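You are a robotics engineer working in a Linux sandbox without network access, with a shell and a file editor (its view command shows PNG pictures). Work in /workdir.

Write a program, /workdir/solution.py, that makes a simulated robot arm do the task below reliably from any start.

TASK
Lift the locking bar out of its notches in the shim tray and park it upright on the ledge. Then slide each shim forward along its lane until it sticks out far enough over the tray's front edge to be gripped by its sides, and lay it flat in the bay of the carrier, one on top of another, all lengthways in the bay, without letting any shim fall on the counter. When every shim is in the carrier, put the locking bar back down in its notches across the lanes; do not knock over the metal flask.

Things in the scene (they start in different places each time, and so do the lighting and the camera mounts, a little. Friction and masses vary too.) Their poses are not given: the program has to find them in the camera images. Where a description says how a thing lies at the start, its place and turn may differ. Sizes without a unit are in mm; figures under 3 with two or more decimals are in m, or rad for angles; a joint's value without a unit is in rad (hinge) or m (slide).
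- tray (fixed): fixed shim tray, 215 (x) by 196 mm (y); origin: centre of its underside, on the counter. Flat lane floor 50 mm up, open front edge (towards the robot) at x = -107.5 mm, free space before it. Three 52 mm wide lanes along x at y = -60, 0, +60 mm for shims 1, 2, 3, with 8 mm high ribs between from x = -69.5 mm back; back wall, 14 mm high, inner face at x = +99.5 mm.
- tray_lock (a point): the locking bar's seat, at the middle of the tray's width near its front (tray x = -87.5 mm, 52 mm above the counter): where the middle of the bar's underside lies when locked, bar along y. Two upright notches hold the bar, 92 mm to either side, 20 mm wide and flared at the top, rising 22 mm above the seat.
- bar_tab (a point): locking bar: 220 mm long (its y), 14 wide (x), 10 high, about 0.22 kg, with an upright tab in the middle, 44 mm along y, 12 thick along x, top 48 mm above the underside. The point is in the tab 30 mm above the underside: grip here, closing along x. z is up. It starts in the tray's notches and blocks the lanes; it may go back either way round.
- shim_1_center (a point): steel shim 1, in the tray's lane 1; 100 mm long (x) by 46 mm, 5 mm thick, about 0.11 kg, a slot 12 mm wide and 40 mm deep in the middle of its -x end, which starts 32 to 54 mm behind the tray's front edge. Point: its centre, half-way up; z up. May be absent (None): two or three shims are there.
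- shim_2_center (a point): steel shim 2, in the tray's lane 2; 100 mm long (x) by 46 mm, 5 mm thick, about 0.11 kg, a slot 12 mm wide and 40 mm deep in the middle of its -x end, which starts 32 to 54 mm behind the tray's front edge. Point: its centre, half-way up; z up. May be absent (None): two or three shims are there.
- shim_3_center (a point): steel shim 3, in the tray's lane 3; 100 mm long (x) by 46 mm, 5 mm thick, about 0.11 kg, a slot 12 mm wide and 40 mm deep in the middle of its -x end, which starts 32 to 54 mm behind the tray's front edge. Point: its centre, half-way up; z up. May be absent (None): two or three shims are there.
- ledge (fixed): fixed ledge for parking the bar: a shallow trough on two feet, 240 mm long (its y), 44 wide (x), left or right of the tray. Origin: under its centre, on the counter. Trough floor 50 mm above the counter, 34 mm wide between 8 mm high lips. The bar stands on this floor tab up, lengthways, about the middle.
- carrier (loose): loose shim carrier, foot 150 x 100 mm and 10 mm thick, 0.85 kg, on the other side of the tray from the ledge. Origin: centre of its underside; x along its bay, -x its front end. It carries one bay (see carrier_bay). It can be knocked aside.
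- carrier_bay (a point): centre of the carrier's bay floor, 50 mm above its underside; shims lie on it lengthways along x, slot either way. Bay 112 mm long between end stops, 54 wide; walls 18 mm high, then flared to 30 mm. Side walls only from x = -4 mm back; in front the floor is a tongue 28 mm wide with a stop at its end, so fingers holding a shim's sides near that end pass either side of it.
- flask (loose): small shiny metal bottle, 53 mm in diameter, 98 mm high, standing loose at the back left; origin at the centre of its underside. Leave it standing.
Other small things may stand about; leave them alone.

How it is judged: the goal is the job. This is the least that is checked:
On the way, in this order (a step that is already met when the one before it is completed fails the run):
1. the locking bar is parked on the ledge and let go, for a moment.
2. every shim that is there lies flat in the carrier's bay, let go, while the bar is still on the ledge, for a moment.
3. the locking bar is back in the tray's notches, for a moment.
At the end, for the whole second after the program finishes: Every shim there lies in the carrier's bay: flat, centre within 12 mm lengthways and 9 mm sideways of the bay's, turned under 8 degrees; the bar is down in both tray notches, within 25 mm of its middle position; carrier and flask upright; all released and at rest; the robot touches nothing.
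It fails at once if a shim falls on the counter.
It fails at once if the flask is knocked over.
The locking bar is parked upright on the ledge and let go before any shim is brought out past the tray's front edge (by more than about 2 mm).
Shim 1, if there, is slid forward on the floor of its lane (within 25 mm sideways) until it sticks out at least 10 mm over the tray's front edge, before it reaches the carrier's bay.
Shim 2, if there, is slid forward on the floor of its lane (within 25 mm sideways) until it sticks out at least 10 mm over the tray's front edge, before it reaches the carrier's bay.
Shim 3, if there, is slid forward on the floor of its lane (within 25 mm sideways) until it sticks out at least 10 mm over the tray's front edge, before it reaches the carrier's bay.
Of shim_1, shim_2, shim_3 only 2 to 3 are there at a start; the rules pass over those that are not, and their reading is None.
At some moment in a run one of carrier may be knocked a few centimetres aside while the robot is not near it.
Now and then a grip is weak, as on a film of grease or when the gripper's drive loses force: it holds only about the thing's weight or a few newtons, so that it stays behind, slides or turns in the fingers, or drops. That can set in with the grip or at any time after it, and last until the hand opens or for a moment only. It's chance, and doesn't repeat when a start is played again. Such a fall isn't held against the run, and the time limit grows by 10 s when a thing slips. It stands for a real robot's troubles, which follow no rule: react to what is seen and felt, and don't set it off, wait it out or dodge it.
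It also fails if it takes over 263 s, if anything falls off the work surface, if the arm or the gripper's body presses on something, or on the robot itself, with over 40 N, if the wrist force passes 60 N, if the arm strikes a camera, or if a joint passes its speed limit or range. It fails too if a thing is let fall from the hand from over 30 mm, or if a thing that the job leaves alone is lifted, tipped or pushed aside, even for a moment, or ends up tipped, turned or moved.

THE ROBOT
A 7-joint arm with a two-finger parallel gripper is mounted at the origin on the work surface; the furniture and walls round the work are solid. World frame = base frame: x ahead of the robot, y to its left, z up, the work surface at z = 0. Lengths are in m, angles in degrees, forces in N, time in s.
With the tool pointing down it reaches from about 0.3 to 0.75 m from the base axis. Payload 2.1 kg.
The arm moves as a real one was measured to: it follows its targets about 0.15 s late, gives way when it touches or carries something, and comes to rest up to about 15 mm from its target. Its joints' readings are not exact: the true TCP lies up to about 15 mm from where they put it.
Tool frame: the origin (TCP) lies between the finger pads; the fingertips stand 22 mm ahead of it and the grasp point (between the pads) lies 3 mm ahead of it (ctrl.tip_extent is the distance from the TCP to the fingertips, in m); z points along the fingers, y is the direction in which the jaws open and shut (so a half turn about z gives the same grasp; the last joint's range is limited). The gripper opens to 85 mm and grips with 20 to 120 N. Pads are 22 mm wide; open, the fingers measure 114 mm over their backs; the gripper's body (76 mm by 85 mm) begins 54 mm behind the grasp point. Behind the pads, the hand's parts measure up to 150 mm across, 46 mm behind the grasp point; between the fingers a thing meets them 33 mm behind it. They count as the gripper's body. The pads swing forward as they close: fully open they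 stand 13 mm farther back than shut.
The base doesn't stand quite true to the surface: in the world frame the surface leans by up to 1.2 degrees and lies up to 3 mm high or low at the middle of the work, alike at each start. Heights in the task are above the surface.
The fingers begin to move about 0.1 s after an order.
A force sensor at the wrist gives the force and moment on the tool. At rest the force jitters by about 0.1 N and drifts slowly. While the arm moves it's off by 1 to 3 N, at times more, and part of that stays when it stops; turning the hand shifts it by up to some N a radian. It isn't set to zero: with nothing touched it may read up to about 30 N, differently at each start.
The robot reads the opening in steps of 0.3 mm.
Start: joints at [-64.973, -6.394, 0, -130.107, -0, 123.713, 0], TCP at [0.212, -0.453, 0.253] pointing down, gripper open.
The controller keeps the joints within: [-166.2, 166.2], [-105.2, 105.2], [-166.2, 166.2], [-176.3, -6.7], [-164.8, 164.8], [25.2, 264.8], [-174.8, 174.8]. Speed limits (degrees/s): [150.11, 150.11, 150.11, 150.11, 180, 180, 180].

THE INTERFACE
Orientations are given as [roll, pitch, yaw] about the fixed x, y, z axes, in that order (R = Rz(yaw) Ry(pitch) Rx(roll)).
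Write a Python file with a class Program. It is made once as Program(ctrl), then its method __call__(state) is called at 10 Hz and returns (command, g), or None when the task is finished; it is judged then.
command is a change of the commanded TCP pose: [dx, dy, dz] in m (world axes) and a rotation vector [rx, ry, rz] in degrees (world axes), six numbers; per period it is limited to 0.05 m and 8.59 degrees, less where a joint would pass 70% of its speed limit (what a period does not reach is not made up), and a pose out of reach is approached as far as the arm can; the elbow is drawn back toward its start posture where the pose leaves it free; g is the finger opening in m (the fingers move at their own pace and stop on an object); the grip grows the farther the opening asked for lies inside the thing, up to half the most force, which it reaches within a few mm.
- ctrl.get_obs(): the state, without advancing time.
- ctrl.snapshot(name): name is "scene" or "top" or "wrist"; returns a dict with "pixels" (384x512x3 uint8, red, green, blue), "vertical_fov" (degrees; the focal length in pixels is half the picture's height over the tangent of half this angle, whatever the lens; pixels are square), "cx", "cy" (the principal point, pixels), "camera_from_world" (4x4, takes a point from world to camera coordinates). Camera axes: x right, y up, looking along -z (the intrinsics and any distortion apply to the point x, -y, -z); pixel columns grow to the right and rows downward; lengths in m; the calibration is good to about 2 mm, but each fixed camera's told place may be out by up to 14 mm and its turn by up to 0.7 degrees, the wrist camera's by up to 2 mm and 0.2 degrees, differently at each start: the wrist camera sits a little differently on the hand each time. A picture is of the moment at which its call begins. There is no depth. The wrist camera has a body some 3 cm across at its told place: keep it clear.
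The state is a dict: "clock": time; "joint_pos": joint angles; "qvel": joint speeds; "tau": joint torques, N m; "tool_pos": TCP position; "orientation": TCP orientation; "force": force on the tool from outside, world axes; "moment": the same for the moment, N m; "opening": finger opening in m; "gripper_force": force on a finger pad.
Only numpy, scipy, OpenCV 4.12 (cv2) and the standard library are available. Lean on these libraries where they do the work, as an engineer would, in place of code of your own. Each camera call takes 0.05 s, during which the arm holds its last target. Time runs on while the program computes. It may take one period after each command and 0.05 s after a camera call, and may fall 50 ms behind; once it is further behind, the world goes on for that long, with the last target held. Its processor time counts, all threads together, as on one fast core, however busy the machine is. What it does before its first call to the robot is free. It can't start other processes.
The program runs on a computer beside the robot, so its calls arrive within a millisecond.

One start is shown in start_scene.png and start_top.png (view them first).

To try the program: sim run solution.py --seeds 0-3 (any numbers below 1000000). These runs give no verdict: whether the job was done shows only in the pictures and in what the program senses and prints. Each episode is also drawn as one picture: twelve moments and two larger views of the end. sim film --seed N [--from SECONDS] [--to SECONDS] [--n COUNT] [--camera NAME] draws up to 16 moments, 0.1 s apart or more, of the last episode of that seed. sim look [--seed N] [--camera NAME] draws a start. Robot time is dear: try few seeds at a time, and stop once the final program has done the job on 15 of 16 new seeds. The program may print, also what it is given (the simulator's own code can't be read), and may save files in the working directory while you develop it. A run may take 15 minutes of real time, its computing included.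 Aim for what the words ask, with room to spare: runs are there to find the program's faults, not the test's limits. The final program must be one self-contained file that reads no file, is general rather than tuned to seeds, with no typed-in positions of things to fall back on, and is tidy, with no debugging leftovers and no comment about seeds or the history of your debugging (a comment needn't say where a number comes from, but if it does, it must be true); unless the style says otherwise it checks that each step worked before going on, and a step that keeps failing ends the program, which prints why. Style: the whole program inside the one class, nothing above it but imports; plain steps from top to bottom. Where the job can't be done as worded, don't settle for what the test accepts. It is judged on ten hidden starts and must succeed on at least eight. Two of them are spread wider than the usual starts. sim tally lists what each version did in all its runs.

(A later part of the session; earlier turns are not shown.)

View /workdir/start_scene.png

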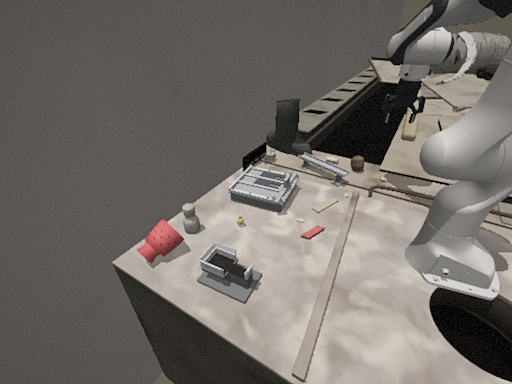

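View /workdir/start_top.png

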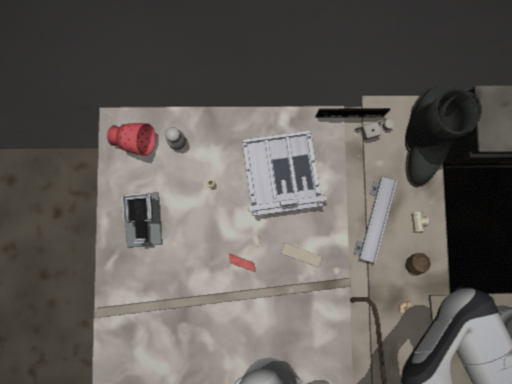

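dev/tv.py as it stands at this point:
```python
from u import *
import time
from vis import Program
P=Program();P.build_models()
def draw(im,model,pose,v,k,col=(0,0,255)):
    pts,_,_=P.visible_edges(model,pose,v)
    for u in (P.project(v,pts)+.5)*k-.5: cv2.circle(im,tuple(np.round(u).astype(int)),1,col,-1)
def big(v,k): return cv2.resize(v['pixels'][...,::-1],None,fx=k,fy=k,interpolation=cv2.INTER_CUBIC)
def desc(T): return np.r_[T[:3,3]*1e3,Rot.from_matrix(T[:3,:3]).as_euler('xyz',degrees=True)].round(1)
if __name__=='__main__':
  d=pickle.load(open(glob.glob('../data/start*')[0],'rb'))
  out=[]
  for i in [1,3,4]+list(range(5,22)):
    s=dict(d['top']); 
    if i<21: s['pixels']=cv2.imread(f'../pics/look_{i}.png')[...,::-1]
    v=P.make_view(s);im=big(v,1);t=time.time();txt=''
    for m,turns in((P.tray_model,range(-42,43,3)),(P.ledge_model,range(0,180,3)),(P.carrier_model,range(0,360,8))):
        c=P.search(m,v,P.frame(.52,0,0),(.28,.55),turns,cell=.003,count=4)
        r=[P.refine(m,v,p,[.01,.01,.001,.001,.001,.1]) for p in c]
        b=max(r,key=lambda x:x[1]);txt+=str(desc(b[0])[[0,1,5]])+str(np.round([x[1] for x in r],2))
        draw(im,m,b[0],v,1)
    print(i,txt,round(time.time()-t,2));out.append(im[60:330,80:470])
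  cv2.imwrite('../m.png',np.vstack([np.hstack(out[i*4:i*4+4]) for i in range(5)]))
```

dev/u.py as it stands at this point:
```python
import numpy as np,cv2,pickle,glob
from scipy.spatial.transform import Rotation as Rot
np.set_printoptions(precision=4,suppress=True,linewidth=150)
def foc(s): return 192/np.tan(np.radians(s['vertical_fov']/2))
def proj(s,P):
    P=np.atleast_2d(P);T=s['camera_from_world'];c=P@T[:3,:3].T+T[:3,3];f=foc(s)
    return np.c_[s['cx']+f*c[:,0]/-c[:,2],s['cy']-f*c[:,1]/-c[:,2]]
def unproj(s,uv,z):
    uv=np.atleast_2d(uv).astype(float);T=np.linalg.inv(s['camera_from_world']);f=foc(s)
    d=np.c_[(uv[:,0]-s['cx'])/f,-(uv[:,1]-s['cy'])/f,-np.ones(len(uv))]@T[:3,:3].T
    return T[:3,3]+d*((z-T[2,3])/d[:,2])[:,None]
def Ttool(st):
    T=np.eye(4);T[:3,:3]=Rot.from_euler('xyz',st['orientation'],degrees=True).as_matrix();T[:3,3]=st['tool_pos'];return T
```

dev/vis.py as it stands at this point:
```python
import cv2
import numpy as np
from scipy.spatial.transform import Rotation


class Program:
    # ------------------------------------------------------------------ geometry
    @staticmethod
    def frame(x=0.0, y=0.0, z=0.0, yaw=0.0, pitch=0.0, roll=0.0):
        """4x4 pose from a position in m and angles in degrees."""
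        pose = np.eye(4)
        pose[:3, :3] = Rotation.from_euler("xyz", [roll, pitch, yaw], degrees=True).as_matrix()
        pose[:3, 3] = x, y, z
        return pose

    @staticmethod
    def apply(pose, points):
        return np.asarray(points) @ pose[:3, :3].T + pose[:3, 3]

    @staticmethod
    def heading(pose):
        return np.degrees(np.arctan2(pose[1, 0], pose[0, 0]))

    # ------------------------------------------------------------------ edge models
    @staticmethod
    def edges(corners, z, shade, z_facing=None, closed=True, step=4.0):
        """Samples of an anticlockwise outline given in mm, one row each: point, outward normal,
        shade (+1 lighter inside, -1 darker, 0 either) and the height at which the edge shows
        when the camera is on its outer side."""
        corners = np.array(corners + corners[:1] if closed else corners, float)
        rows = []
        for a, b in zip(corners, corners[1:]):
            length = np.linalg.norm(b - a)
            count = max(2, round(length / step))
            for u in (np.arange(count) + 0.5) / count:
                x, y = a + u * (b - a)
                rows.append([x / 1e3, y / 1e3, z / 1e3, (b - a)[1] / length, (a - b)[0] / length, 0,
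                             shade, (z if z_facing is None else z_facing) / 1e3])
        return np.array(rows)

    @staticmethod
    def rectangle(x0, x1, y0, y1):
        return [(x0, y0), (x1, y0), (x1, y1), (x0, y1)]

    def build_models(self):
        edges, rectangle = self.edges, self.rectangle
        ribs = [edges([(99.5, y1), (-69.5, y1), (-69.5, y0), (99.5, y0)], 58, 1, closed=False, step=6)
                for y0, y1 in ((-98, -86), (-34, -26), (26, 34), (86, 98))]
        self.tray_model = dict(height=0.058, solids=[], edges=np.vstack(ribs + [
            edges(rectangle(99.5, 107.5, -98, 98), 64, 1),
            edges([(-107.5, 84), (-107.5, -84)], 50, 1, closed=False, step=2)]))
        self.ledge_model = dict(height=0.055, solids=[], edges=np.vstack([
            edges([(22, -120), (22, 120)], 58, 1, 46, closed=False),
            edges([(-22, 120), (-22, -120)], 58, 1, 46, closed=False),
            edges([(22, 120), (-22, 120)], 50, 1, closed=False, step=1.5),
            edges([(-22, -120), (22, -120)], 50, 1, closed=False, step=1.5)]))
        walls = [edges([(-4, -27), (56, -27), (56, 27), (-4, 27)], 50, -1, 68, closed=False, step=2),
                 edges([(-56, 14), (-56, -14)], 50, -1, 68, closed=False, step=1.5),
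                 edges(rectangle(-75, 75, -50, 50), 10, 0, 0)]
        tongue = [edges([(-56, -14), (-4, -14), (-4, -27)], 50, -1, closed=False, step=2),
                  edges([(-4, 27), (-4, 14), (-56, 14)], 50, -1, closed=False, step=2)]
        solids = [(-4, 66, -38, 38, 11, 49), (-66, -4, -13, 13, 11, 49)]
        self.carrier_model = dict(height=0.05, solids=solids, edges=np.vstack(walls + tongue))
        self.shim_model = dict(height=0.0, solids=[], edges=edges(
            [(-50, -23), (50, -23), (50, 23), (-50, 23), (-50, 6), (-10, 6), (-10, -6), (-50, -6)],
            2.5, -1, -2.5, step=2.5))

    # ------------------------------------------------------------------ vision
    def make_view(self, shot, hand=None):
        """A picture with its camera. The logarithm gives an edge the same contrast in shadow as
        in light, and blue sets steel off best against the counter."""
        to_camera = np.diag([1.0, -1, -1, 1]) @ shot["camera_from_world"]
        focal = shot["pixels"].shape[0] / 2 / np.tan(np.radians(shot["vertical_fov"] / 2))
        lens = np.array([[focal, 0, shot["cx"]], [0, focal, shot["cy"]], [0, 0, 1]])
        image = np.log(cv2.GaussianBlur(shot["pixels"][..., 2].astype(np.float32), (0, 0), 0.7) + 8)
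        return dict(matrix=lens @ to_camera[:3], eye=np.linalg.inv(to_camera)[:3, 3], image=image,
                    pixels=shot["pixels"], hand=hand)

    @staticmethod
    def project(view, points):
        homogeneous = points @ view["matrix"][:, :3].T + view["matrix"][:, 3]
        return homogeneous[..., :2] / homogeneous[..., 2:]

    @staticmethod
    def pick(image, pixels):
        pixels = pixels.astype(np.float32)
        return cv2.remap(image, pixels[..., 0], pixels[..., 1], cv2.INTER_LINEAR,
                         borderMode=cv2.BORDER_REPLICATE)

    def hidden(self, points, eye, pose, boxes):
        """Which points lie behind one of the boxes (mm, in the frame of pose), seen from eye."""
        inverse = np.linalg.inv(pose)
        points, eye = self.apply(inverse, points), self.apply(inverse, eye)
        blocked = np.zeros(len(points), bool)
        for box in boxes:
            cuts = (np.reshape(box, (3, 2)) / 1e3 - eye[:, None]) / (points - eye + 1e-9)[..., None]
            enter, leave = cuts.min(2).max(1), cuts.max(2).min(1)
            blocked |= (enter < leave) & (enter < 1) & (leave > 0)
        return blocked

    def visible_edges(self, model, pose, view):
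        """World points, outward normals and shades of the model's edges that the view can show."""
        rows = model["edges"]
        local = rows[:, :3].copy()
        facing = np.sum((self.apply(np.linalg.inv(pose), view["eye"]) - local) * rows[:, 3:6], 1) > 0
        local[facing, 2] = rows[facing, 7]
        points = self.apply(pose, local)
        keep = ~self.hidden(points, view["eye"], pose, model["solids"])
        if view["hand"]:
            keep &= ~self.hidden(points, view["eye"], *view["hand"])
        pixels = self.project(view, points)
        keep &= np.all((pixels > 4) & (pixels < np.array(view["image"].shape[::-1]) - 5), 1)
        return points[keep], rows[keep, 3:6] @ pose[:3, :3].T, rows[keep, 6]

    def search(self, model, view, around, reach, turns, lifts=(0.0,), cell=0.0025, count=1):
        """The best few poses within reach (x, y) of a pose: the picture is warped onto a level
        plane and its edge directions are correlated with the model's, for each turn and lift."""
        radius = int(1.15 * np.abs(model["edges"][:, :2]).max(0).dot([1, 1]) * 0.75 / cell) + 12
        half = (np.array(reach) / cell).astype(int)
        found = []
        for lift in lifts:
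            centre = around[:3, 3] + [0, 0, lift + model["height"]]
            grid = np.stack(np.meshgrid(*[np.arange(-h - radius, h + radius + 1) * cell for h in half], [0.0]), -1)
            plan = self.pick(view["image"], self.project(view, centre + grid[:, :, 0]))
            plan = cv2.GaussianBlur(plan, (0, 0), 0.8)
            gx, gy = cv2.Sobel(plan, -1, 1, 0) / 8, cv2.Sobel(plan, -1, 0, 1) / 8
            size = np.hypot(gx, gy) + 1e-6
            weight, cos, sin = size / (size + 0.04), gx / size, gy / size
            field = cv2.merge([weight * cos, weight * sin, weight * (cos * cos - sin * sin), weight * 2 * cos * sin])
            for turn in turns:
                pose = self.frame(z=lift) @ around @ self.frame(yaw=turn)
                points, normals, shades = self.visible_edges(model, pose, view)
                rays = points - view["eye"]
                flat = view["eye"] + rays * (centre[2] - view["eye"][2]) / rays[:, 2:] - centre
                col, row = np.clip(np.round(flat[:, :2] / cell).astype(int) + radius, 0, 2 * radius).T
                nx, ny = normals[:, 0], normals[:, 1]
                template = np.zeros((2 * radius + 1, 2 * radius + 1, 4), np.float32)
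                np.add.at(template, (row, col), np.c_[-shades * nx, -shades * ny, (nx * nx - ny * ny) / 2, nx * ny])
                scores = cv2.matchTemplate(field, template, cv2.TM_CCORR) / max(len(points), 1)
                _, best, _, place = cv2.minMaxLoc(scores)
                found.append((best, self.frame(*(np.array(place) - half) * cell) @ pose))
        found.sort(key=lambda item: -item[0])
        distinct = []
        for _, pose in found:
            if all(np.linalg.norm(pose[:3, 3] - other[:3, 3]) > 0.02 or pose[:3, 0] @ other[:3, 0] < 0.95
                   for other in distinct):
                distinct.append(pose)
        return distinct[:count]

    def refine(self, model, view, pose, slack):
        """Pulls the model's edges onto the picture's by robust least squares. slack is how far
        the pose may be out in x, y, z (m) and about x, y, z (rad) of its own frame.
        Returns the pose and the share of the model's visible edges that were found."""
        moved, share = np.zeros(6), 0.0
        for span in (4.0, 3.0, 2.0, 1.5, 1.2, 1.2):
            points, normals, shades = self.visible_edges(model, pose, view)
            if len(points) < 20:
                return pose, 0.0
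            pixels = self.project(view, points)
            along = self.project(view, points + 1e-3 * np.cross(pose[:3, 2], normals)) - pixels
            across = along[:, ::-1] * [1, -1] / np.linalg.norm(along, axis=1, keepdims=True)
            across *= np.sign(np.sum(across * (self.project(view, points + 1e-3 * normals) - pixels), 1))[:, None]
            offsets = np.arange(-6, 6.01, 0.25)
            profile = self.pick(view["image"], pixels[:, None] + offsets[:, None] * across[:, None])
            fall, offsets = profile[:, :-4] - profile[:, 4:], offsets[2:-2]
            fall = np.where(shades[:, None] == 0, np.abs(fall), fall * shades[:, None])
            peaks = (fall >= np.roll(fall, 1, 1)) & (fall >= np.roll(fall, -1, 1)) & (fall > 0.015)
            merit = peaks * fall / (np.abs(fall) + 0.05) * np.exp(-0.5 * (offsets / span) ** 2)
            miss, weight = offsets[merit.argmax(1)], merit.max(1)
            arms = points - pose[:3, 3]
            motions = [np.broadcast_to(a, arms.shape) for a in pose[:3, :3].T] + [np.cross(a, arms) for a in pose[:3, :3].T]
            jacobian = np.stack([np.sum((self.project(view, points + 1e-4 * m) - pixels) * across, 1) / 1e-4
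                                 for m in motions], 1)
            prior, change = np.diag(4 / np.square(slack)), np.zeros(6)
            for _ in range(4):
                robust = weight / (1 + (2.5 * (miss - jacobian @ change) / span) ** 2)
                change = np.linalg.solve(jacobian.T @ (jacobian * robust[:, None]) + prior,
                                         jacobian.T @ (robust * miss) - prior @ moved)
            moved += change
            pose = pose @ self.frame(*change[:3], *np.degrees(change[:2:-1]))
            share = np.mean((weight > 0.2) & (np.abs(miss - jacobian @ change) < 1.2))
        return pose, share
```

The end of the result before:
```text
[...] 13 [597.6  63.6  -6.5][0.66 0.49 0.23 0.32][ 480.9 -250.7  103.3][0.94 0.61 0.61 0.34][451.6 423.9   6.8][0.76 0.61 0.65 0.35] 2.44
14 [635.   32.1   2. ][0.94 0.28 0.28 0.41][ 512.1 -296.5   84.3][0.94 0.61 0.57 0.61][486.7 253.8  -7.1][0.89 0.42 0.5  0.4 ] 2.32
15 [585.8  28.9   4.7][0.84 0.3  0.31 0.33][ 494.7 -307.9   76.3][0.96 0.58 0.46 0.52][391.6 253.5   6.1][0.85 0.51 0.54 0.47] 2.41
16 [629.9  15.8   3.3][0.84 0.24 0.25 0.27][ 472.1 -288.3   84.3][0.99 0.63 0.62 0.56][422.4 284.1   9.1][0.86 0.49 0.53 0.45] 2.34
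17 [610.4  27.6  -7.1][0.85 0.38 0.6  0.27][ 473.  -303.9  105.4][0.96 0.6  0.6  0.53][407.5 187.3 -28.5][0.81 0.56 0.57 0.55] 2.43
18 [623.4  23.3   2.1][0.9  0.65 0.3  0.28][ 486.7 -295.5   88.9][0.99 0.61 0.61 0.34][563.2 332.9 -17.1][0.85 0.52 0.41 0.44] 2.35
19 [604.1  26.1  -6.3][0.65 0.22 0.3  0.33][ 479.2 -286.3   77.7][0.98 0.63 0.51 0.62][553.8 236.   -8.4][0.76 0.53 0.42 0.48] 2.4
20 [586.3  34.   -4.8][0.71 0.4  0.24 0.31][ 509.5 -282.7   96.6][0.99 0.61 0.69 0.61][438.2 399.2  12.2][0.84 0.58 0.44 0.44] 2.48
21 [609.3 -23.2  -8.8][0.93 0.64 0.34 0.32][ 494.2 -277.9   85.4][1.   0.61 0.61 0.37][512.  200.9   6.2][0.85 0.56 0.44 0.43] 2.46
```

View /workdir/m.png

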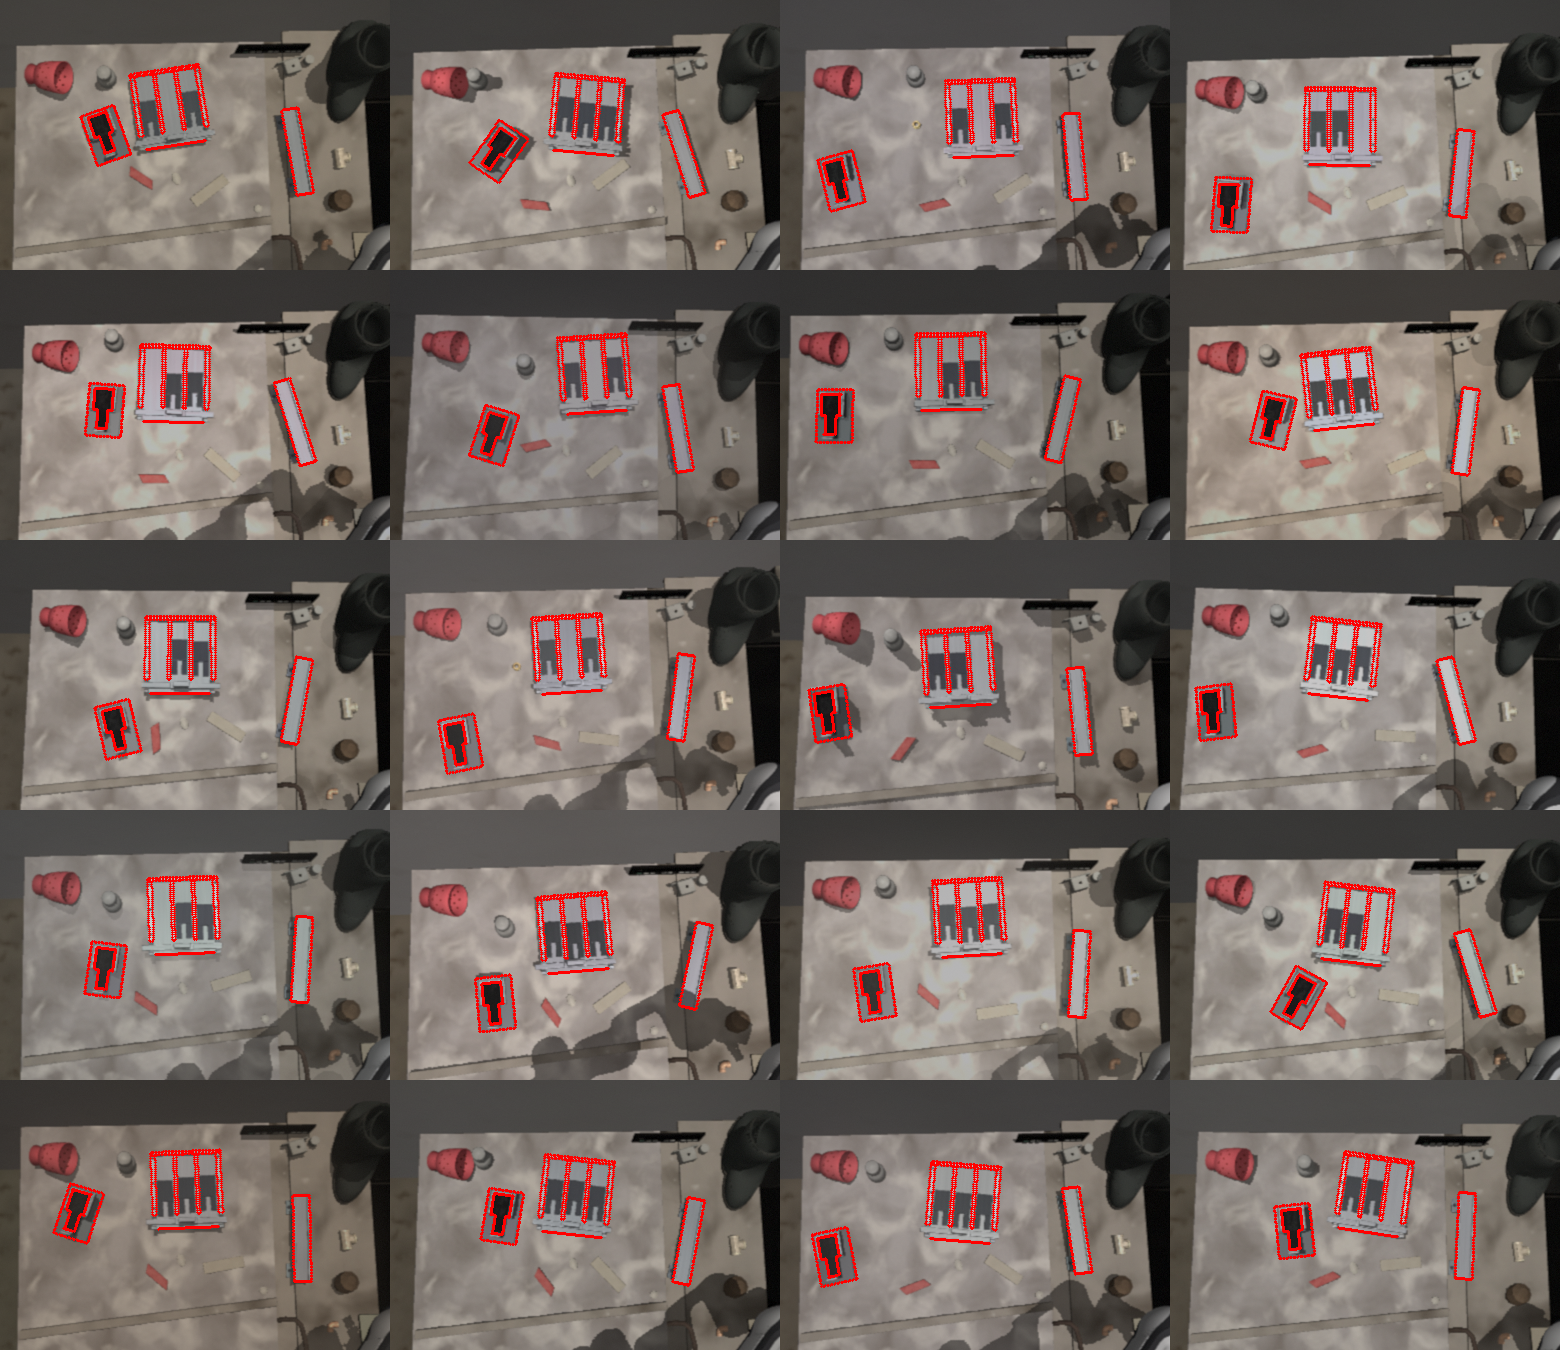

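```bash
cd /workdir/dev; cat > tw.py <<'E'
from tv import *
log,sn=pickle.load(open('../data/ex1.pkl','rb'))
G={'ledge':(P.ledge_model,P.frame(.494,-.278,0,85.4)),'tray':(P.tray_model,P.frame(.609,-.023,0,-8.8)),'car':(P.carrier_model,P.frame(.512,.201,0,6.2))};G['bar']=G['tray']
out=[]
for n,st,s in sn:
    o=st['opening']*500
    v=P.make_view(s,(Ttool(st),[(-14,14,o-2,o+40,-60,24),(-14,14,-o-40,-o+2,-60,24),(-40,40,-60,60,-120,-45)]))
    m,g=G[n];t=time.time()
    c=P.search(m,v,g,(.035,.035),[-3,-1.5,0,1.5,3],[-.012,0,.012],cell=.0015,count=1)
    p,sh=P.refine(m,v,c[0],[.01,.01,.01,.02,.02,.05])
    print(n,desc(c[0]),desc(p),round(sh,2),round(time.time()-t,2))
    im=big(v,2);draw(im,m,p,v,2)
    if n in('tray','bar'):
      for y in(0,.06):
        c=P.search(P.shim_model,v,p@P.frame(-.015,y,.0525),(.02,.008),[0],cell=.001)
        q,sh=P.refine(P.shim_model,v,c[0],[.005,.005,.0003,.001,.001,.05]);draw(im,P.shim_model,q,v,2,(0,255,0))
        print('    shim',desc(np.linalg.inv(p)@q),round(sh,2))
    out.append(im[:,150:900])
cv2.imwrite('../m.png',np.vstack([np.hstack([out[j] for j in r]) for r in((1,3,5),(6,7,8))]))
E
OMP_NUM_THREADS=1 python3 tw.py
```

View /workdir/m.png

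```text
ledge [ 486.5 -290.     0.     0.     0.    86.9] [ 486.9 -289.3    3.7   -0.    -0.1   86.3] 0.88 0.14
ledge [ 488.  -285.5    0.     0.     0.    86.9] [ 488.9 -285.3    4.1    0.1    0.    86.7] 0.88 0.15
tray [607.5 -38.    0.    0.    0.   -8.8] [606.6 -39.1   4.   -0.9  -0.1  -8.1] 0.88 0.23
    shim [-7.4 -1.  52.5  0.  -0.  -0.3] 0.97
    shim [-8.  59.4 52.5 -0.   0.  -0.2] 0.94
tray [606.  -35.    0.    0.    0.   -8.8] [606.5 -35.5   3.7  -1.   -0.1  -8.1] 0.87 0.24
    shim [-7.3 -0.6 52.5 -0.  -0.  -0.1] 0.99
    shim [-7.6 60.1 52.5 -0.  -0.   0.4] 0.87
bar [607.5 -35.    0.    0.    0.   -7.3] [606.5 -35.1   3.6  -1.   -0.2  -7.7] 0.96 0.23
    shim [-7.4 -1.2 52.4  0.   0.  -0.5] 0.99
    shim [-7.5 59.9 52.4  0.   0.  -0.1] 0.98
bar [609.  -30.5  12.    0.    0.   -7.3] [606.4 -31.8   3.4  -0.4  -0.1  -7.7] 0.96 0.24
    shim [-7.2 -1.6 52.5 -0.  -0.  -0.3] 0.93
    shim [-7.7 59.9 52.5 -0.   0.   0.1] 0.95
car [513.5 190.5   0.    0.    0.    7.7] [512.9 189.6   0.7  -0.7  -0.1   7.3] 0.93 0.14
car [510.5 195.    0.    0.    0.    7.7] [511.4 193.6  -0.4  -1.   -0.1   7.6] 0.92 0.14
car [510.5 192.    0.    0.    0.    7.7] [511.  191.7   1.6  -1.2  -0.1   7.5] 0.93 0.14
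tray [586.5 -32.    0.    0.    0.   -7.3] [582.9 -32.7   2.4  -1.6  -0.1  -7.6] 0.87 0.24
    shim [-4.2 -0.7 52.4 -0.   0.  -0.4] 0.77
    shim [-6.2 60.4 52.5 -0.   0.   0. ] 0.72
tray [595.5 -32.    0.    0.    0.   -7.3] [595.4 -32.5   3.   -0.4  -0.3  -7.5] 0.78 0.22
    shim [ 1.8 -0.4 52.4 -0.   0.  -0.5] 0.74
    shim [ 1.3 60.3 52.4 -0.  -0.   0.9] 0.67
tray [600.  -32.    0.    0.    0.   -7.3] [599.9 -32.7   2.6  -0.8  -0.3  -7.5] 0.8 0.21
    shim [-2.8 -0.4 52.4 -0.   0.  -0.6] 0.7
    shim [-3.3 61.4 52.5 -0.   0.   0.1] 0.98
```

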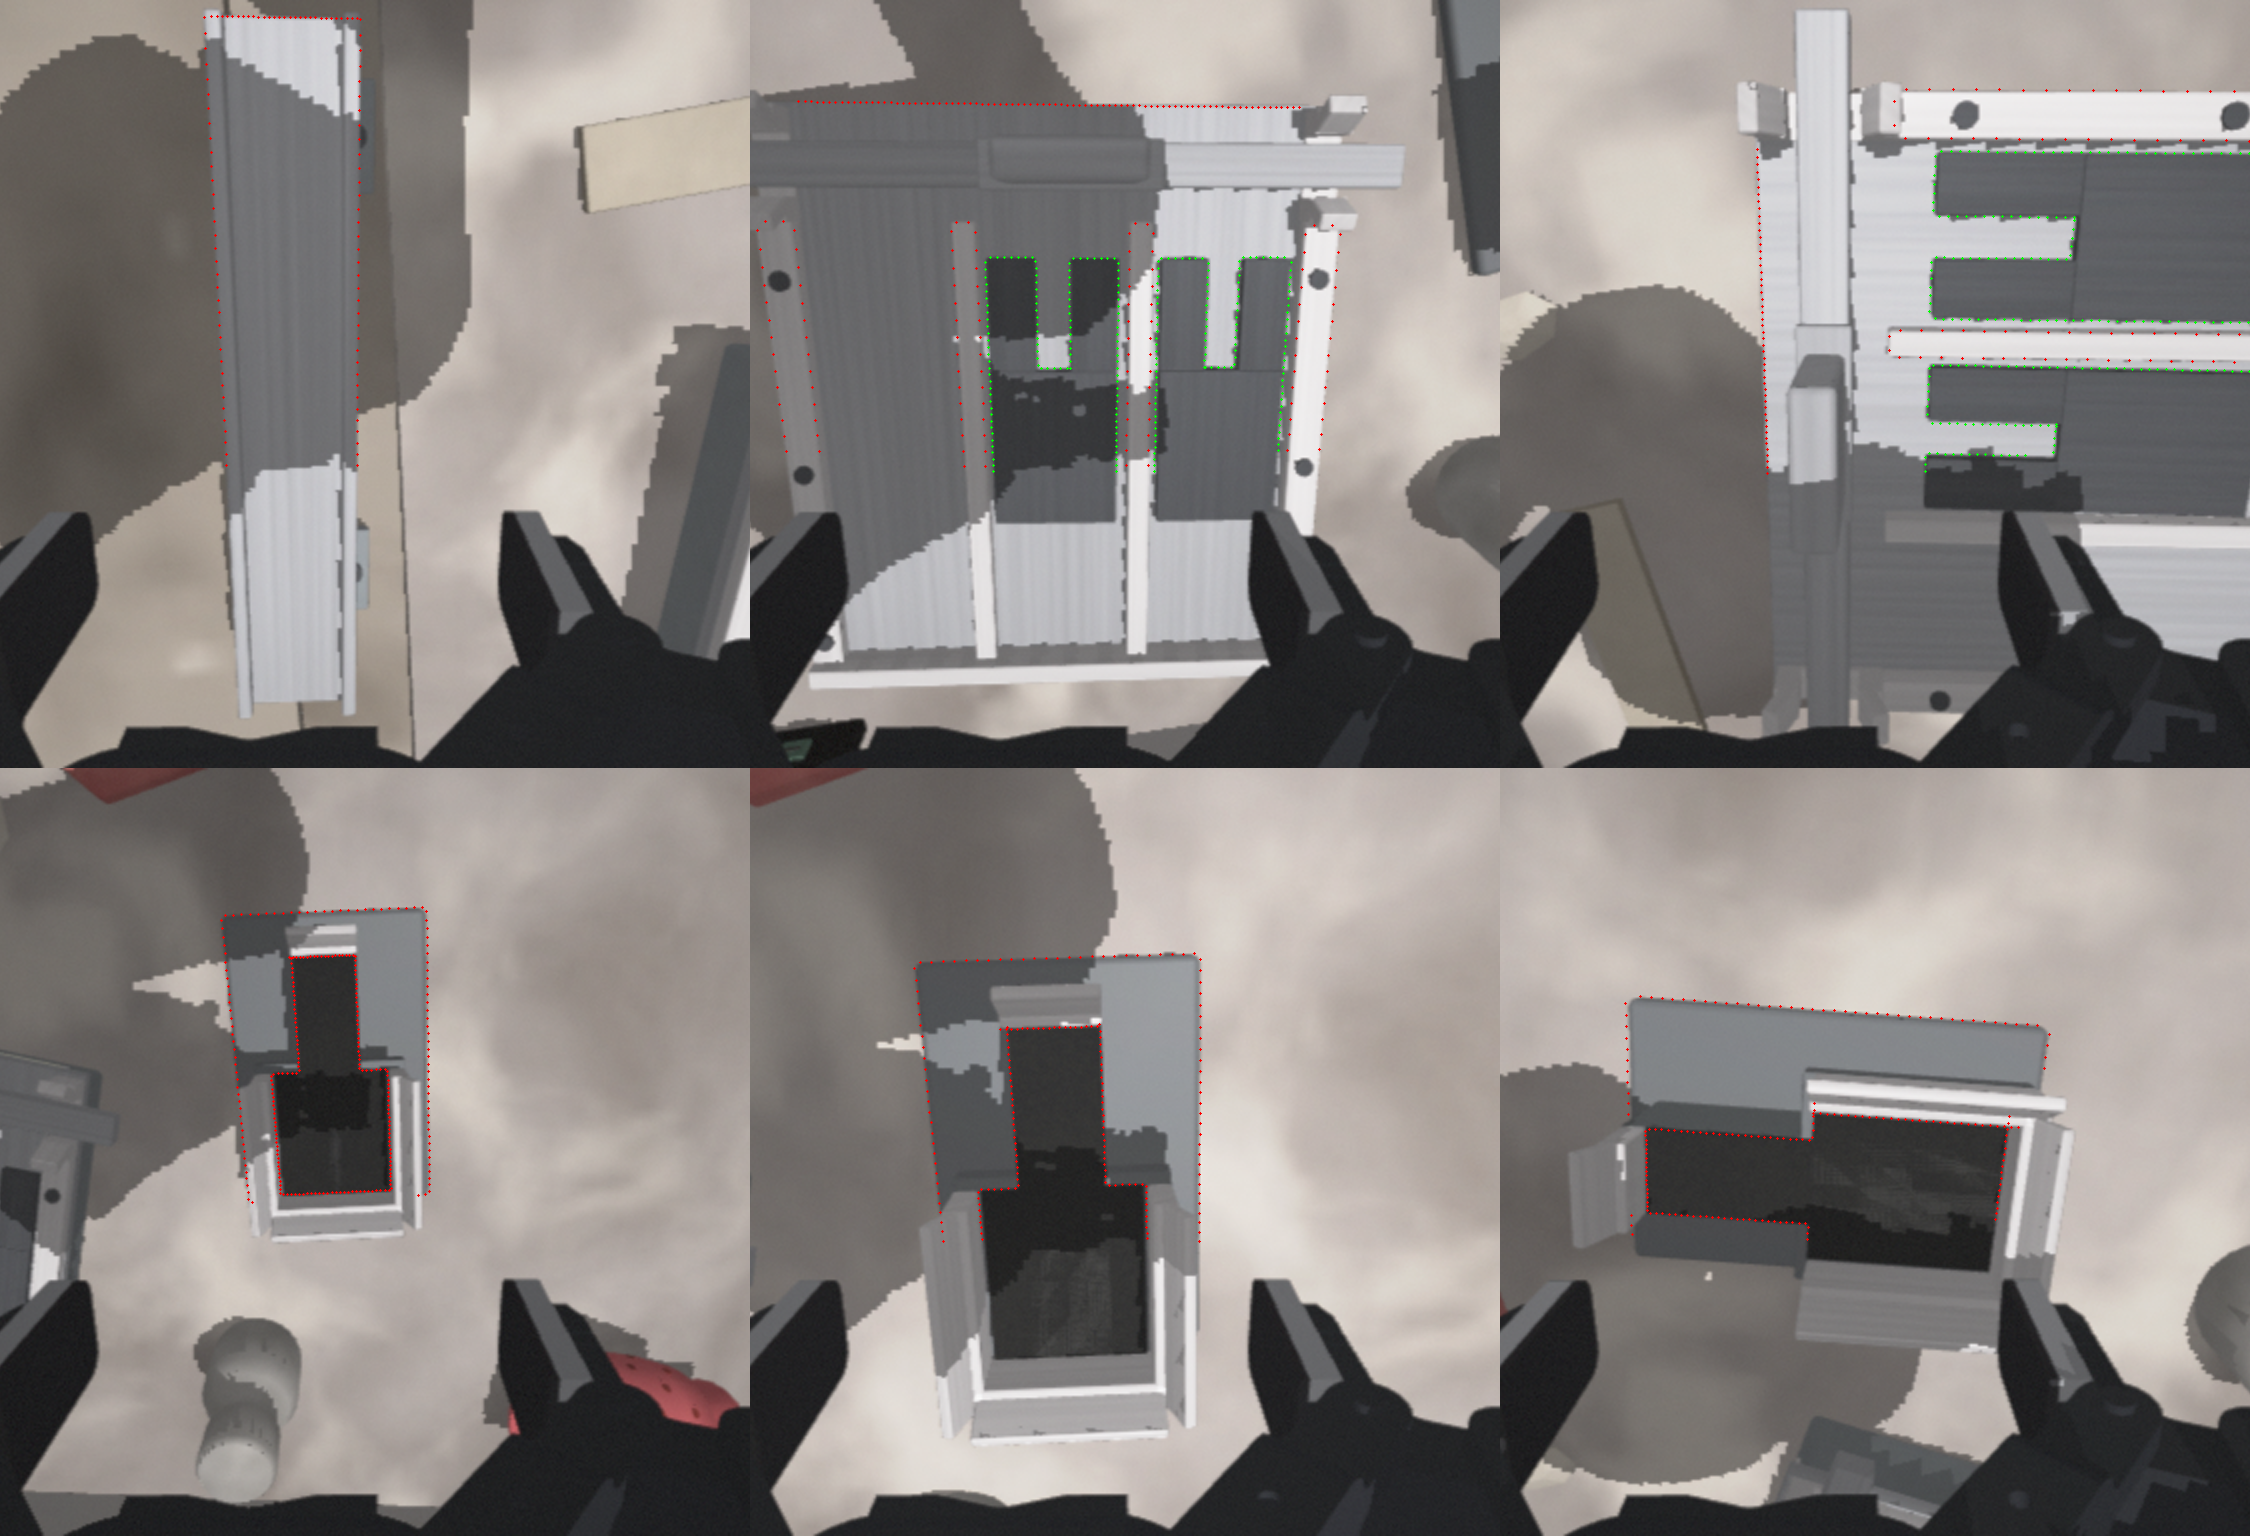

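```bash
cd /workdir; python3 - <<'E'
vis=open('dev/vis.py').read()
body=vis[vis.index('    # ------------------------------------------------------------------ geometry'):]
body=body.replace('''        self.shim_model = dict(''','''        self.bar_model = dict(height=0.01, solids=[(-5.5, 5.5, -21, 21, 10, 47)], edges=np.vstack([
            edges([(7, -108), (7, 108)], 10, 0, closed=False, step=6),
            edges([(-7, 108), (-7, -108)], 10, 0, closed=False, step=6),
            edges([(7, 110), (-7, 110)], 10, 1, closed=False, step=0.7),
            edges([(-7, -110), (7, -110)], 10, 1, closed=False, step=0.7),
            edges(rectangle(-6, 6, -22, 22), 48, 0, step=2)]))
        self.shim_model = dict(''')
head='''import cv2
import numpy as np
from scipy.spatial.transform import Rotation


class Program:
    LANES = (-0.06, 0.0, 0.06)
    FLOOR = 0.05
    FRONT = -0.1075
    OVERHANG = 0.040
    SHIM_GRIP = (-0.030, 0.0, 0.008)
    BAR_GRIP = 0.037
    TRAVEL = 0.15

    def __init__(self, ctrl):
        self.build_models()
        self.ctrl = ctrl
        self.state = ctrl.get_obs()
        self.sent = self.measured()
        self.goals = [self.sent] * 3
        self.trim = np.zeros(6)
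        self.jaws = 0.085
        self.rest_force = self.state["force"]
        self.steps = self.job()

    def __call__(self, state):
        self.state = state
        try:
            return next(self.steps, None)
        except RuntimeError as reason:
            print(f"Stopped at {state['clock']:.0f} s: {reason}")
            return None

    def note(self, *a):
        pass

    def job(self):
        self.survey()
        yield from self.inspect_ledge()
        yield from self.inspect_tray()
        yield from self.park_bar()
        for lane in sorted(self.shims):
            yield from self.slide_shim(lane)
            yield from self.carry_shim(lane)
        yield from self.replace_bar()

    def survey(self):
        view = self.look("top")
        middle, reach = self.frame(0.52), (0.28, 0.55)
        slack = [0.01, 0.01, 0.001, 0.001, 0.001, 0.1]
        self.tray, s1 = self.locate(self.tray_model, view, middle, reach, range(-42, 43, 3), slack, cell=0.003, count=3)
        self.ledge, s2 = self.locate(self.ledge_model, view, middle, reach, range(0, 180, 3), slack, cell=0.003, count=3)
        self.carrier, s3 = self.locate(self.carrier_model, view, middle, reach, range(0, 360, 8), slack, cell=0.003, count=3)
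        self.stacked = 0

    def fix(self, model, pose, reach, turns=(0,), lifts=(0.0,), tilt=0.02):
        return self.locate(model, self.look(), pose, (reach, reach), turns, [0.01, 0.01, 0.01, tilt, tilt, 0.05], lifts, 0.0015)

    def inspect_ledge(self):
        yield from self.move(self.nearer_way_round(self.ledge @ self.frame(z=0.21, yaw=90)), precision=0.005)
        self.ledge, share = self.fix(self.ledge_model, self.ledge, 0.045, (-3, -1.5, 0, 1.5, 3), (-0.012, 0, 0.012), 0.005)

    def inspect_tray(self):
        yield from self.move(self.tray @ self.frame(z=0.22), precision=0.005)
        self.tray, share = self.fix(self.tray_model, self.tray, 0.045, (-3, -1.5, 0, 1.5, 3), (-0.012, 0, 0.012))
        view = self.look()
        self.shims = {}
        for lane in self.LANES:
            pose, share = self.locate(self.shim_model, view, self.tray @ self.frame(-0.015, lane, 0.0525), (0.025, 0.008), (0,), [0.005, 0.005, 0.0003, 0.001, 0.001, 0.05], cell=0.001)
            if share > 0.65:
                self.shims[lane] = np.linalg.inv(self.tray) @ pose
        pose, share = self.locate(self.bar_model, view, self.tray @ self.frame(-0.0875, 0, 0.052), (0.006, 0.028), (0,), [0.003, 0.005, 0.0003, 0.001, 0.001, 0.02], cell=0.001)
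        self.bar = np.linalg.inv(self.tray) @ pose

    def park_bar(self):
        grip = self.frame(z=self.BAR_GRIP, yaw=-90)
        self.jaws = 0.045
        yield from self.move(self.frame(z=0.05) @ self.tray @ self.bar @ grip)
        self.tray, share = self.fix(self.tray_model, self.tray, 0.008)
        yield from self.move(self.tray @ self.bar @ grip, speed=0.06)
        yield from self.close()
        yield from self.rise(self.TRAVEL)
        self.look()
        target = self.nearer_way_round(self.ledge @ self.frame(z=self.FLOOR) @ grip)
        yield from self.move(self.frame(z=0.06) @ target)
        self.look()
        gap = yield from self.touch_down(target)
        self.parked = self.hand()
        yield from self.release(0.045)
        yield from self.rise(0.17)
        self.look()

    def slide_shim(self, lane):
        shim = self.shims[lane]
        self.jaws = 0.0
        behind = shim[0, 3] + 0.05 + 0.011 + 0.012
        yield from self.move(self.tray @ self.frame(behind, lane, 0.15), precision=0.004)
        yield from self.move(self.tray @ self.frame(behind, lane, 0.105), precision=0.002)
        seen, share = self.locate(self.shim_model, self.look(), self.tray @ shim, (0.012, 0.012), (0,), [0.005, 0.005, 0.002, 0.001, 0.001, 0.05], cell=0.001)
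        self.tray = self.frame(*(seen - self.tray @ shim)[:3, 3]) @ self.tray
        gap = yield from self.touch_down(self.tray @ self.frame(behind, lane, self.FLOOR + self.ctrl.tip_extent))
        end = self.tray @ self.frame(self.FRONT - self.OVERHANG + 0.111, lane, self.FLOOR + self.ctrl.tip_extent + gap)
        yield from self.move(end, speed=0.05, soft=True)
        yield from self.move(end @ self.frame(0.004, 0, 0.05), precision=None)
        self.shims[lane] = self.frame(self.FRONT - self.OVERHANG + 0.05, lane, 0.0525)

    def carry_shim(self, lane):
        grip = self.frame(*self.SHIM_GRIP)
        self.jaws = 0.085
        yield from self.move(self.tray @ self.shims[lane] @ self.frame(0.0, 0, 0.07), precision=0.003)
        view = self.look()
        self.tray, share = self.locate(self.tray_model, view, self.tray, (0.01, 0.01), (0,), [0.005, 0.005, 0.005, 0.005, 0.005, 0.02], cell=0.0015)
        shim, share = self.locate(self.shim_model, view, self.tray @ self.shims[lane], (0.02, 0.012), (-8, -4, 0, 4, 8), [0.005, 0.005, 0.001, 0.001, 0.001, 0.05], cell=0.001)
        self.note('overhang', self.FRONT + 0.05 - (np.linalg.inv(self.tray) @ shim)[0, 3])
        self.jaws = 0.064
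        yield from self.move(shim @ grip @ self.frame(z=0.035))
        yield from self.move(shim @ grip, speed=0.06)
        yield from self.close()
        self.look()
        yield from self.rise(self.TRAVEL)
        held, share = self.locate(self.shim_model, self.look(), self.hand() @ np.linalg.inv(grip), (0.006, 0.004), (0,), [0.005, 0.003, 0.005, 0.02, 0.1, 0.02], cell=0.001)
        self.note('held', self.vector(np.linalg.inv(held) @ self.hand()))
        yield from self.move(self.carrier @ self.frame(0.04, 0, 0.17), precision=0.004, held=True)
        self.carrier, share = self.fix(self.carrier_model, self.carrier, 0.07, range(-20, 21, 4), (-0.008, 0.008))
        target = self.carrier @ self.frame(z=self.FLOOR + 0.0025 + 0.005 * self.stacked) @ grip
        yield from self.move(target @ self.frame(z=0.055), precision=0.002)
        self.carrier, share = self.fix(self.carrier_model, self.carrier, 0.006, tilt=0.003)
        held, share = self.locate(self.shim_model, self.look(), self.hand() @ np.linalg.inv(grip), (0.006, 0.004), (0,), [0.005, 0.003, 0.005, 0.02, 0.1, 0.02], cell=0.001)
        self.note('held', self.vector(np.linalg.inv(held) @ self.hand()))
        target = self.carrier @ self.frame(z=self.FLOOR + 0.0025 + 0.005 * self.stacked) @ grip
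        yield from self.move(target @ self.frame(z=0.04), speed=0.05)
        gap = yield from self.touch_down(target)
        self.look()
        yield from self.release(0.064)
        self.stacked += 1
        yield from self.rise(0.14)
        self.jaws = 0.085
        yield from self.move(self.carrier @ self.frame(0.0, 0, 0.17), precision=0.004)
        self.look()

    def replace_bar(self):
        self.jaws = 0.045
        yield from self.move(self.frame(z=0.08) @ self.parked, precision=0.003)
        self.look()
        yield from self.move(self.parked, speed=0.06)
        yield from self.close()
        yield from self.rise(self.TRAVEL)
        seat = self.frame(-0.0875, 0, 0.052 + self.BAR_GRIP, -90)
        yield from self.move(self.tray @ seat @ self.frame(z=0.05), precision=0.002)
        self.tray, share = self.fix(self.tray_model, self.tray, 0.012)
        yield from self.move(self.tray @ seat @ self.frame(z=0.032), speed=0.05)
        gap = yield from self.touch_down(self.tray @ seat)
        yield from self.release(0.045)
        yield from self.rise(0.17)
        self.look()

    # ------------------------------------------------------------------ motion
    def hand(self):
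        """The measured TCP pose, turned so that z points up the hand when the fingers point down."""
        return self.frame(*self.state["tool_pos"], *self.state["orientation"][::-1]) @ self.frame(roll=180)

    def measured(self):
        return self.vector(self.hand())

    @staticmethod
    def vector(pose):
        """x, y, z, yaw, pitch, roll of a hand pose, the yaw within a half turn of the arm's bearing."""
        yaw, pitch, roll = Rotation.from_matrix(pose[:3, :3]).as_euler("ZYX", degrees=True)
        bearing = np.degrees(np.arctan2(pose[1, 3], pose[0, 3]))
        return np.r_[pose[:3, 3], bearing + (yaw - bearing + 180) % 360 - 180, pitch, roll]

    def nearer_way_round(self, pose):
        return pose if pose[:2, 0] @ pose[:2, 3] > 0 else pose @ self.frame(yaw=180)

    def load(self):
        return self.state["force"] - self.rest_force

    def tick(self, goal=None, soft=False):
        """One control period. The trim integrates away what friction and sag leave of the error."""
        goal = self.goals[-1] if goal is None else goal
        error = 0.6 * self.goals[0] + 0.4 * self.goals[1] - self.measured()
        step = 0.35 * np.clip(error, -np.repeat([0.004, 1.0], 3), np.repeat([0.004, 1.0], 3))
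        if soft and self.load()[2] > 2.5:
            step[2] = 0.0003 * (self.load()[2] - 2.5)
        self.trim = np.clip(self.trim + step, -np.repeat([0.02, 4.0], 3), np.repeat([0.02, 4.0], 3))
        self.goals = self.goals[1:] + [goal]
        before, self.sent = self.sent, goal + self.trim
        turn = Rotation.from_matrix(self.frame(*self.sent)[:3, :3] @ self.frame(*before)[:3, :3].T)
        yield np.r_[(self.sent - before)[:3], turn.as_rotvec(degrees=True)], self.jaws

    def move(self, pose, speed=0.3, precision=0.001, soft=False, held=False):
        start, end = self.goals[-1], self.vector(pose)
        distance, angle = np.linalg.norm((end - start)[:3]), np.abs(end - start)[3:].max()
        count = int(10 * max(1.5 * distance / speed, 1.5 * angle / 70, np.sqrt(6 * distance / 0.6))) + 1
        for u in np.arange(1, count + 1) / count:
            yield from self.tick(start + (end - start) * u * u * (3 - 2 * u), soft)
        for waited in range(20 if precision else 0):
            error = np.abs(end - self.measured())
            if waited >= 2 and error[:2 if soft else 3].max() < precision and error[3:].max() < 600 * precision:
                break
            yield from self.tick(soft=soft)

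    def rise(self, height):
        goal = self.goals[-1].copy()
        goal[2] = height
        yield from self.move(self.frame(*goal), speed=0.12, precision=None)

    def touch_down(self, pose):
        yield from self.move(pose @ self.frame(z=0.009), speed=0.05, precision=None)
        readings = []
        for _ in range(3):
            yield from self.tick(self.goals[-1] - [0, 0, 0.0005, 0, 0, 0])
            readings.append(self.state["force"])
        self.rest_force = np.mean(readings, 0)
        while self.load()[2] < 2.5 and self.goals[-1][2] > pose[2, 3] - 0.015:
            yield from self.tick(self.goals[-1] - [0, 0, 0.001, 0, 0, 0])
        goal = self.goals[-1].copy()
        goal[2] = self.measured()[2]
        self.trim[2] = self.sent[2] - goal[2]
        self.goals = [goal] * 3
        self.note('gap', goal[2] - pose[2, 3], self.load())
        return goal[2] - pose[2, 3]

    def close(self):
        self.jaws = 0.0
        for _ in range(9):
            yield np.zeros(6), self.jaws
        self.note('closed', self.state['opening'], self.state['gripper_force'])

    def release(self, opening):
        self.jaws = opening
        for _ in range(6):
            yield np.zeros(6), self.jaws

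    def look(self, camera="wrist"):
        self.state = self.ctrl.get_obs()
        shot = self.ctrl.snapshot(camera)
        if camera != "wrist":
            return self.make_view(shot)
        jaw = self.state["opening"] * 500
        tip = -22 + 13 * (jaw / 42.5) ** 2
        boxes = [(-12, 12, jaw, jaw + 12, tip - 1, 50), (-12, 12, -jaw - 12, -jaw, tip - 1, 50),
                 (-20, 20, jaw, 75, tip + 35, 60), (-20, 20, -75, -jaw, tip + 35, 60), (-9, 40, -75, 75, 51, 120)]
        return self.make_view(shot, (self.hand(), boxes))

    def locate(self, model, view, around, reach, turns, slack, lifts=(0.0,), cell=0.0015, count=1):
        fits = [self.refine(model, view, pose, slack) for pose in self.search(model, view, around, reach, turns, lifts, cell, count)]
        return max(fits, key=lambda fit: fit[1])

'''
open('solution.py','w').write(head+body)
E
cat > dev/mk.py <<'E'
# builds dev/run.py = solution + logging wrapper (+ optional extra mixin file)
import sys
src=open('/workdir/solution.py').read().replace('class Program:','class Base:')
extra=open(sys.argv[1]).read() if len(sys.argv)>1 else 'Mid=Base\n'
open('/workdir/dev/run.py','w').write(src+'\n'+extra+'''
import pickle,time,sys
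np.set_printoptions(precision=2,suppress=True,linewidth=170)
class Program(Mid):
    def __init__(s,c):
        s.L=[];s.V=[];s.F=[];s.id=time.time_ns()//1000%10**11;super().__init__(c);print('ID',s.id)
    def where(s):
        g=s.steps;n=[]
        while g is not None and hasattr(g,'gi_code'): n.append(g.gi_code.co_name);g=g.gi_yieldfrom
        return '/'.join(n[1:])
    def __call__(s,st):
        try: r=super().__call__(st)
        except Exception:
            import traceback;traceback.print_exc(file=sys.stdout);r=None
        s.L.append(dict(st,goal=s.goals[-1],trim=s.trim.copy(),meas=s.measured(),jaws=s.jaws,where=s.where()))
        if r is None or st['clock']>258:
            s.look();s.look('top');s.look('scene')
            pickle.dump((s.L,s.V,s.F),open('/workdir/data/run_%d.pkl'%s.id,'wb'));return None
        return r
    def note(s,*a): print('%.1f'%s.state['clock'],*a)
    def look(s,camera='wrist',*a,**k):
        v=super().look(camera,*a,**k);v['i']=len(s.V);s.V.append(dict({k:x for k,x in v.items() if k!='image'},t=s.state['clock'],cam=camera,handpose=s.hand(),st=s.state));return v
    def locate(s,m,v,*a,**k):
        p,sh=super().locate(m,v,*a,**k);n=[k for k,x in vars(s).items() if x is m];n=n[0] if n else '?'
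        s.F.append((v['i'],n,p,sh,s.project(v,s.visible_edges(m,p,v)[0])))
        if VERB: print('%.1f'%s.state['clock'],'v%d'%v['i'],n,s.vector(p)*[1e3,1e3,1e3,1,1,1],round(sh,2))
        return p,sh
VERB=%s
'''.replace('VERB=%s','VERB='+str(__import__('os').environ.get('VERB','1'))))
E
cat > dev/show.py <<'E'
import sys;sys.path.insert(0,'/workdir/dev')
from u import *
import os
def load(i):
    f=sorted(glob.glob('/workdir/data/run_*%s*'%i),key=os.path.getmtime)[-1];return pickle.load(open(f,'rb'))
if __name__=='__main__':
    L,V,F=load(sys.argv[1]);a=sys.argv[2]
    if a=='log':
        for l in L:
            if float(sys.argv[3])<=l['clock']<=float(sys.argv[4]): print('%.1f'%l['clock'],(l['meas'][:3]*1e3).round(1),((l['meas']-l['goal'])*[1e3,1e3,1e3,1,1,1]).round(1),(l['trim'][:3]*1e3).round(1),l['force'].round(1),l['moment'].round(2),round(l['opening']*1e3,1),round(l['gripper_force'],1),l['where'][-40:])
    else:
        idx=eval(a);out=[]
        for i in idx:
            i%=len(V);im=V[i]['pixels'][...,::-1].copy()
            for j,n,p,sh,uv in F:
                if j==i:
                    for u in uv: cv2.circle(im,tuple(np.round(u).astype(int)),0,{'s':(0,255,0),'b':(255,0,0)}.get(n[0],(0,0,255)),-1)
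            cv2.putText(im,'v%d t=%.1f'%(i,V[i]['t']),(5,20),0,.6,(0,255,255),2);out.append(im)
        c=4 if len(out)>9 else 3
        while len(out)%c: out.append(out[0]*0)
        cv2.imwrite('/workdir/m.png',np.vstack([np.hstack(out[i:i+c]) for i in range(0,len(out),c)]))
E
python3 dev/mk.py; time sim run dev/run.py --seeds 0
```

```text
seed 0: ran (94.5 s, 2.6 s of it while the program computed)
  peaks (forces smoothed over 0.04 s; joint_speed as a share of its limit): {'wrist_N': 6.52, 'joint_speed': 0.53}
  printed:
    ID 17513595490
    0.0 v0 tray_model [609.26 -23.2    0.06  -8.82  -0.    -0.  ] 0.93
    0.0 v0 ledge_model [ 494.18 -277.92   -0.01   85.43    0.     -0.  ] 1.0
    0.0 v0 carrier_model [511.99 200.9    0.01   6.23   0.    -0.  ] 0.85
    4.1 v1 ledge_model [ 488.27 -287.39    4.74   86.54    0.     -0.01] 0.89
    6.2 v2 tray_model [606.93 -37.81   3.6   -7.84  -0.18  -1.71] 0.88
    6.4 v3 shim_model [ 607.01 -101.44   57.88   -8.     -0.18   -1.71] 0.3
    6.4 v3 shim_model [599.43 -36.3   56.    -8.38  -0.19  -1.71] 1.0
    6.4 v3 shim_model [607.7   23.69  54.21  -8.07  -0.18  -1.71] 0.97
    6.4 v3 bar_model [521.34 -17.79  55.25  -7.98  -0.18  -1.71] 0.71
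    9.7 v4 tray_model [606.51 -33.35   4.11  -7.57  -0.2   -1.88] 0.97
    12.4 closed 0.011187 59.96614158153534
    19.7 gap 0.00219361248565092 [-0.56  0.75  4.16]
    24.3 v8 shim_model [599.   -33.53  55.76  -8.24  -0.22  -1.88] 0.99
    26.5 gap 0.00160251561764152 [-0.94  0.09  3.95]
    32.2 v9 tray_model [606.7  -30.24   3.48  -7.71  -0.21  -1.88] 0.76
    32.2 v9 shim_model [510.99 -18.85  55.62  -7.59  -0.2   -1.88] 0.96
    32.2 overhang 0.03868798298755771
    38.2 closed 0.04407 60.91432164888829
    39.4 v11 shim_model [508.39 -19.65 137.14  -6.75   2.59  -2.74] 0.7
    39.4 held [-0.03 -0.    0.01 -1.24 -2.75  0.18]
    41.2 v12 carrier_model [512.49 191.17   0.32   7.37  -0.48  -1.08] 0.78
    43.8 v13 carrier_model [511.38 195.84  -0.11   7.51  -0.45  -1.09] 0.55
    43.8 v14 shim_model [510.23 194.31 105.47   8.06   2.56  -1.27] 0.31
    43.8 held [-0.03 -0.    0.01 -0.76 -3.26  0.11]
    48.0 gap 0.0034788495496038407 [-0.44 -0.02  3.34]
    53.4 v17 shim_model [609.19  27.    54.95  -7.9   -0.21  -1.88] 0.97
    55.1 gap 0.0024027985741475744 [-4.19 -0.71  4.17]
    60.9 v18 tray_model [604.01 -29.49   5.22  -7.51  -0.2   -1.89] 0.64
    60.9 v18 shim_model [520.86  40.62  55.17  -7.6   -0.21  -1.89] 0.96
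    60.9 overhang 0.03392060326166946
    67.1 closed 0.04407 60.88216136908159
    68.2 v20 shim_model [517.8   40.84 139.31  -7.36   1.29  -2.37] 0.49
    68.2 held [-0.03 -0.    0.01 -0.57 -1.46  0.13]
    69.9 v21 carrier_model [548.45 135.18   2.08 -10.2   -0.97  -0.87] 0.43
    72.4 v22 carrier_model [544.46 137.02   7.53 -11.17  -0.99  -0.84] 0.36
    72.5 v23 shim_model [546.5  138.78 111.57 -10.21   2.64  -0.67] 0.41
    72.5 held [-0.03 -0.    0.01 -0.78 -3.82  0.04]
    75.0 gap 0.005329108102385752 [0.18 0.85 2.62]
    83.3 closed 0.011187 59.94542598724365
    86.8 v27 tray_model [609.51 -33.74   4.3   -7.58  -0.15  -2.02] 0.76
    91.4 gap 0.0004900811686954082 [-2.77  0.37  4.19]
seed 0 drawn, picture: /workdir/pics/film_3_0.png
1 run

real	1m48.509s
user	0m0.022s
sys	0m0.014s
```

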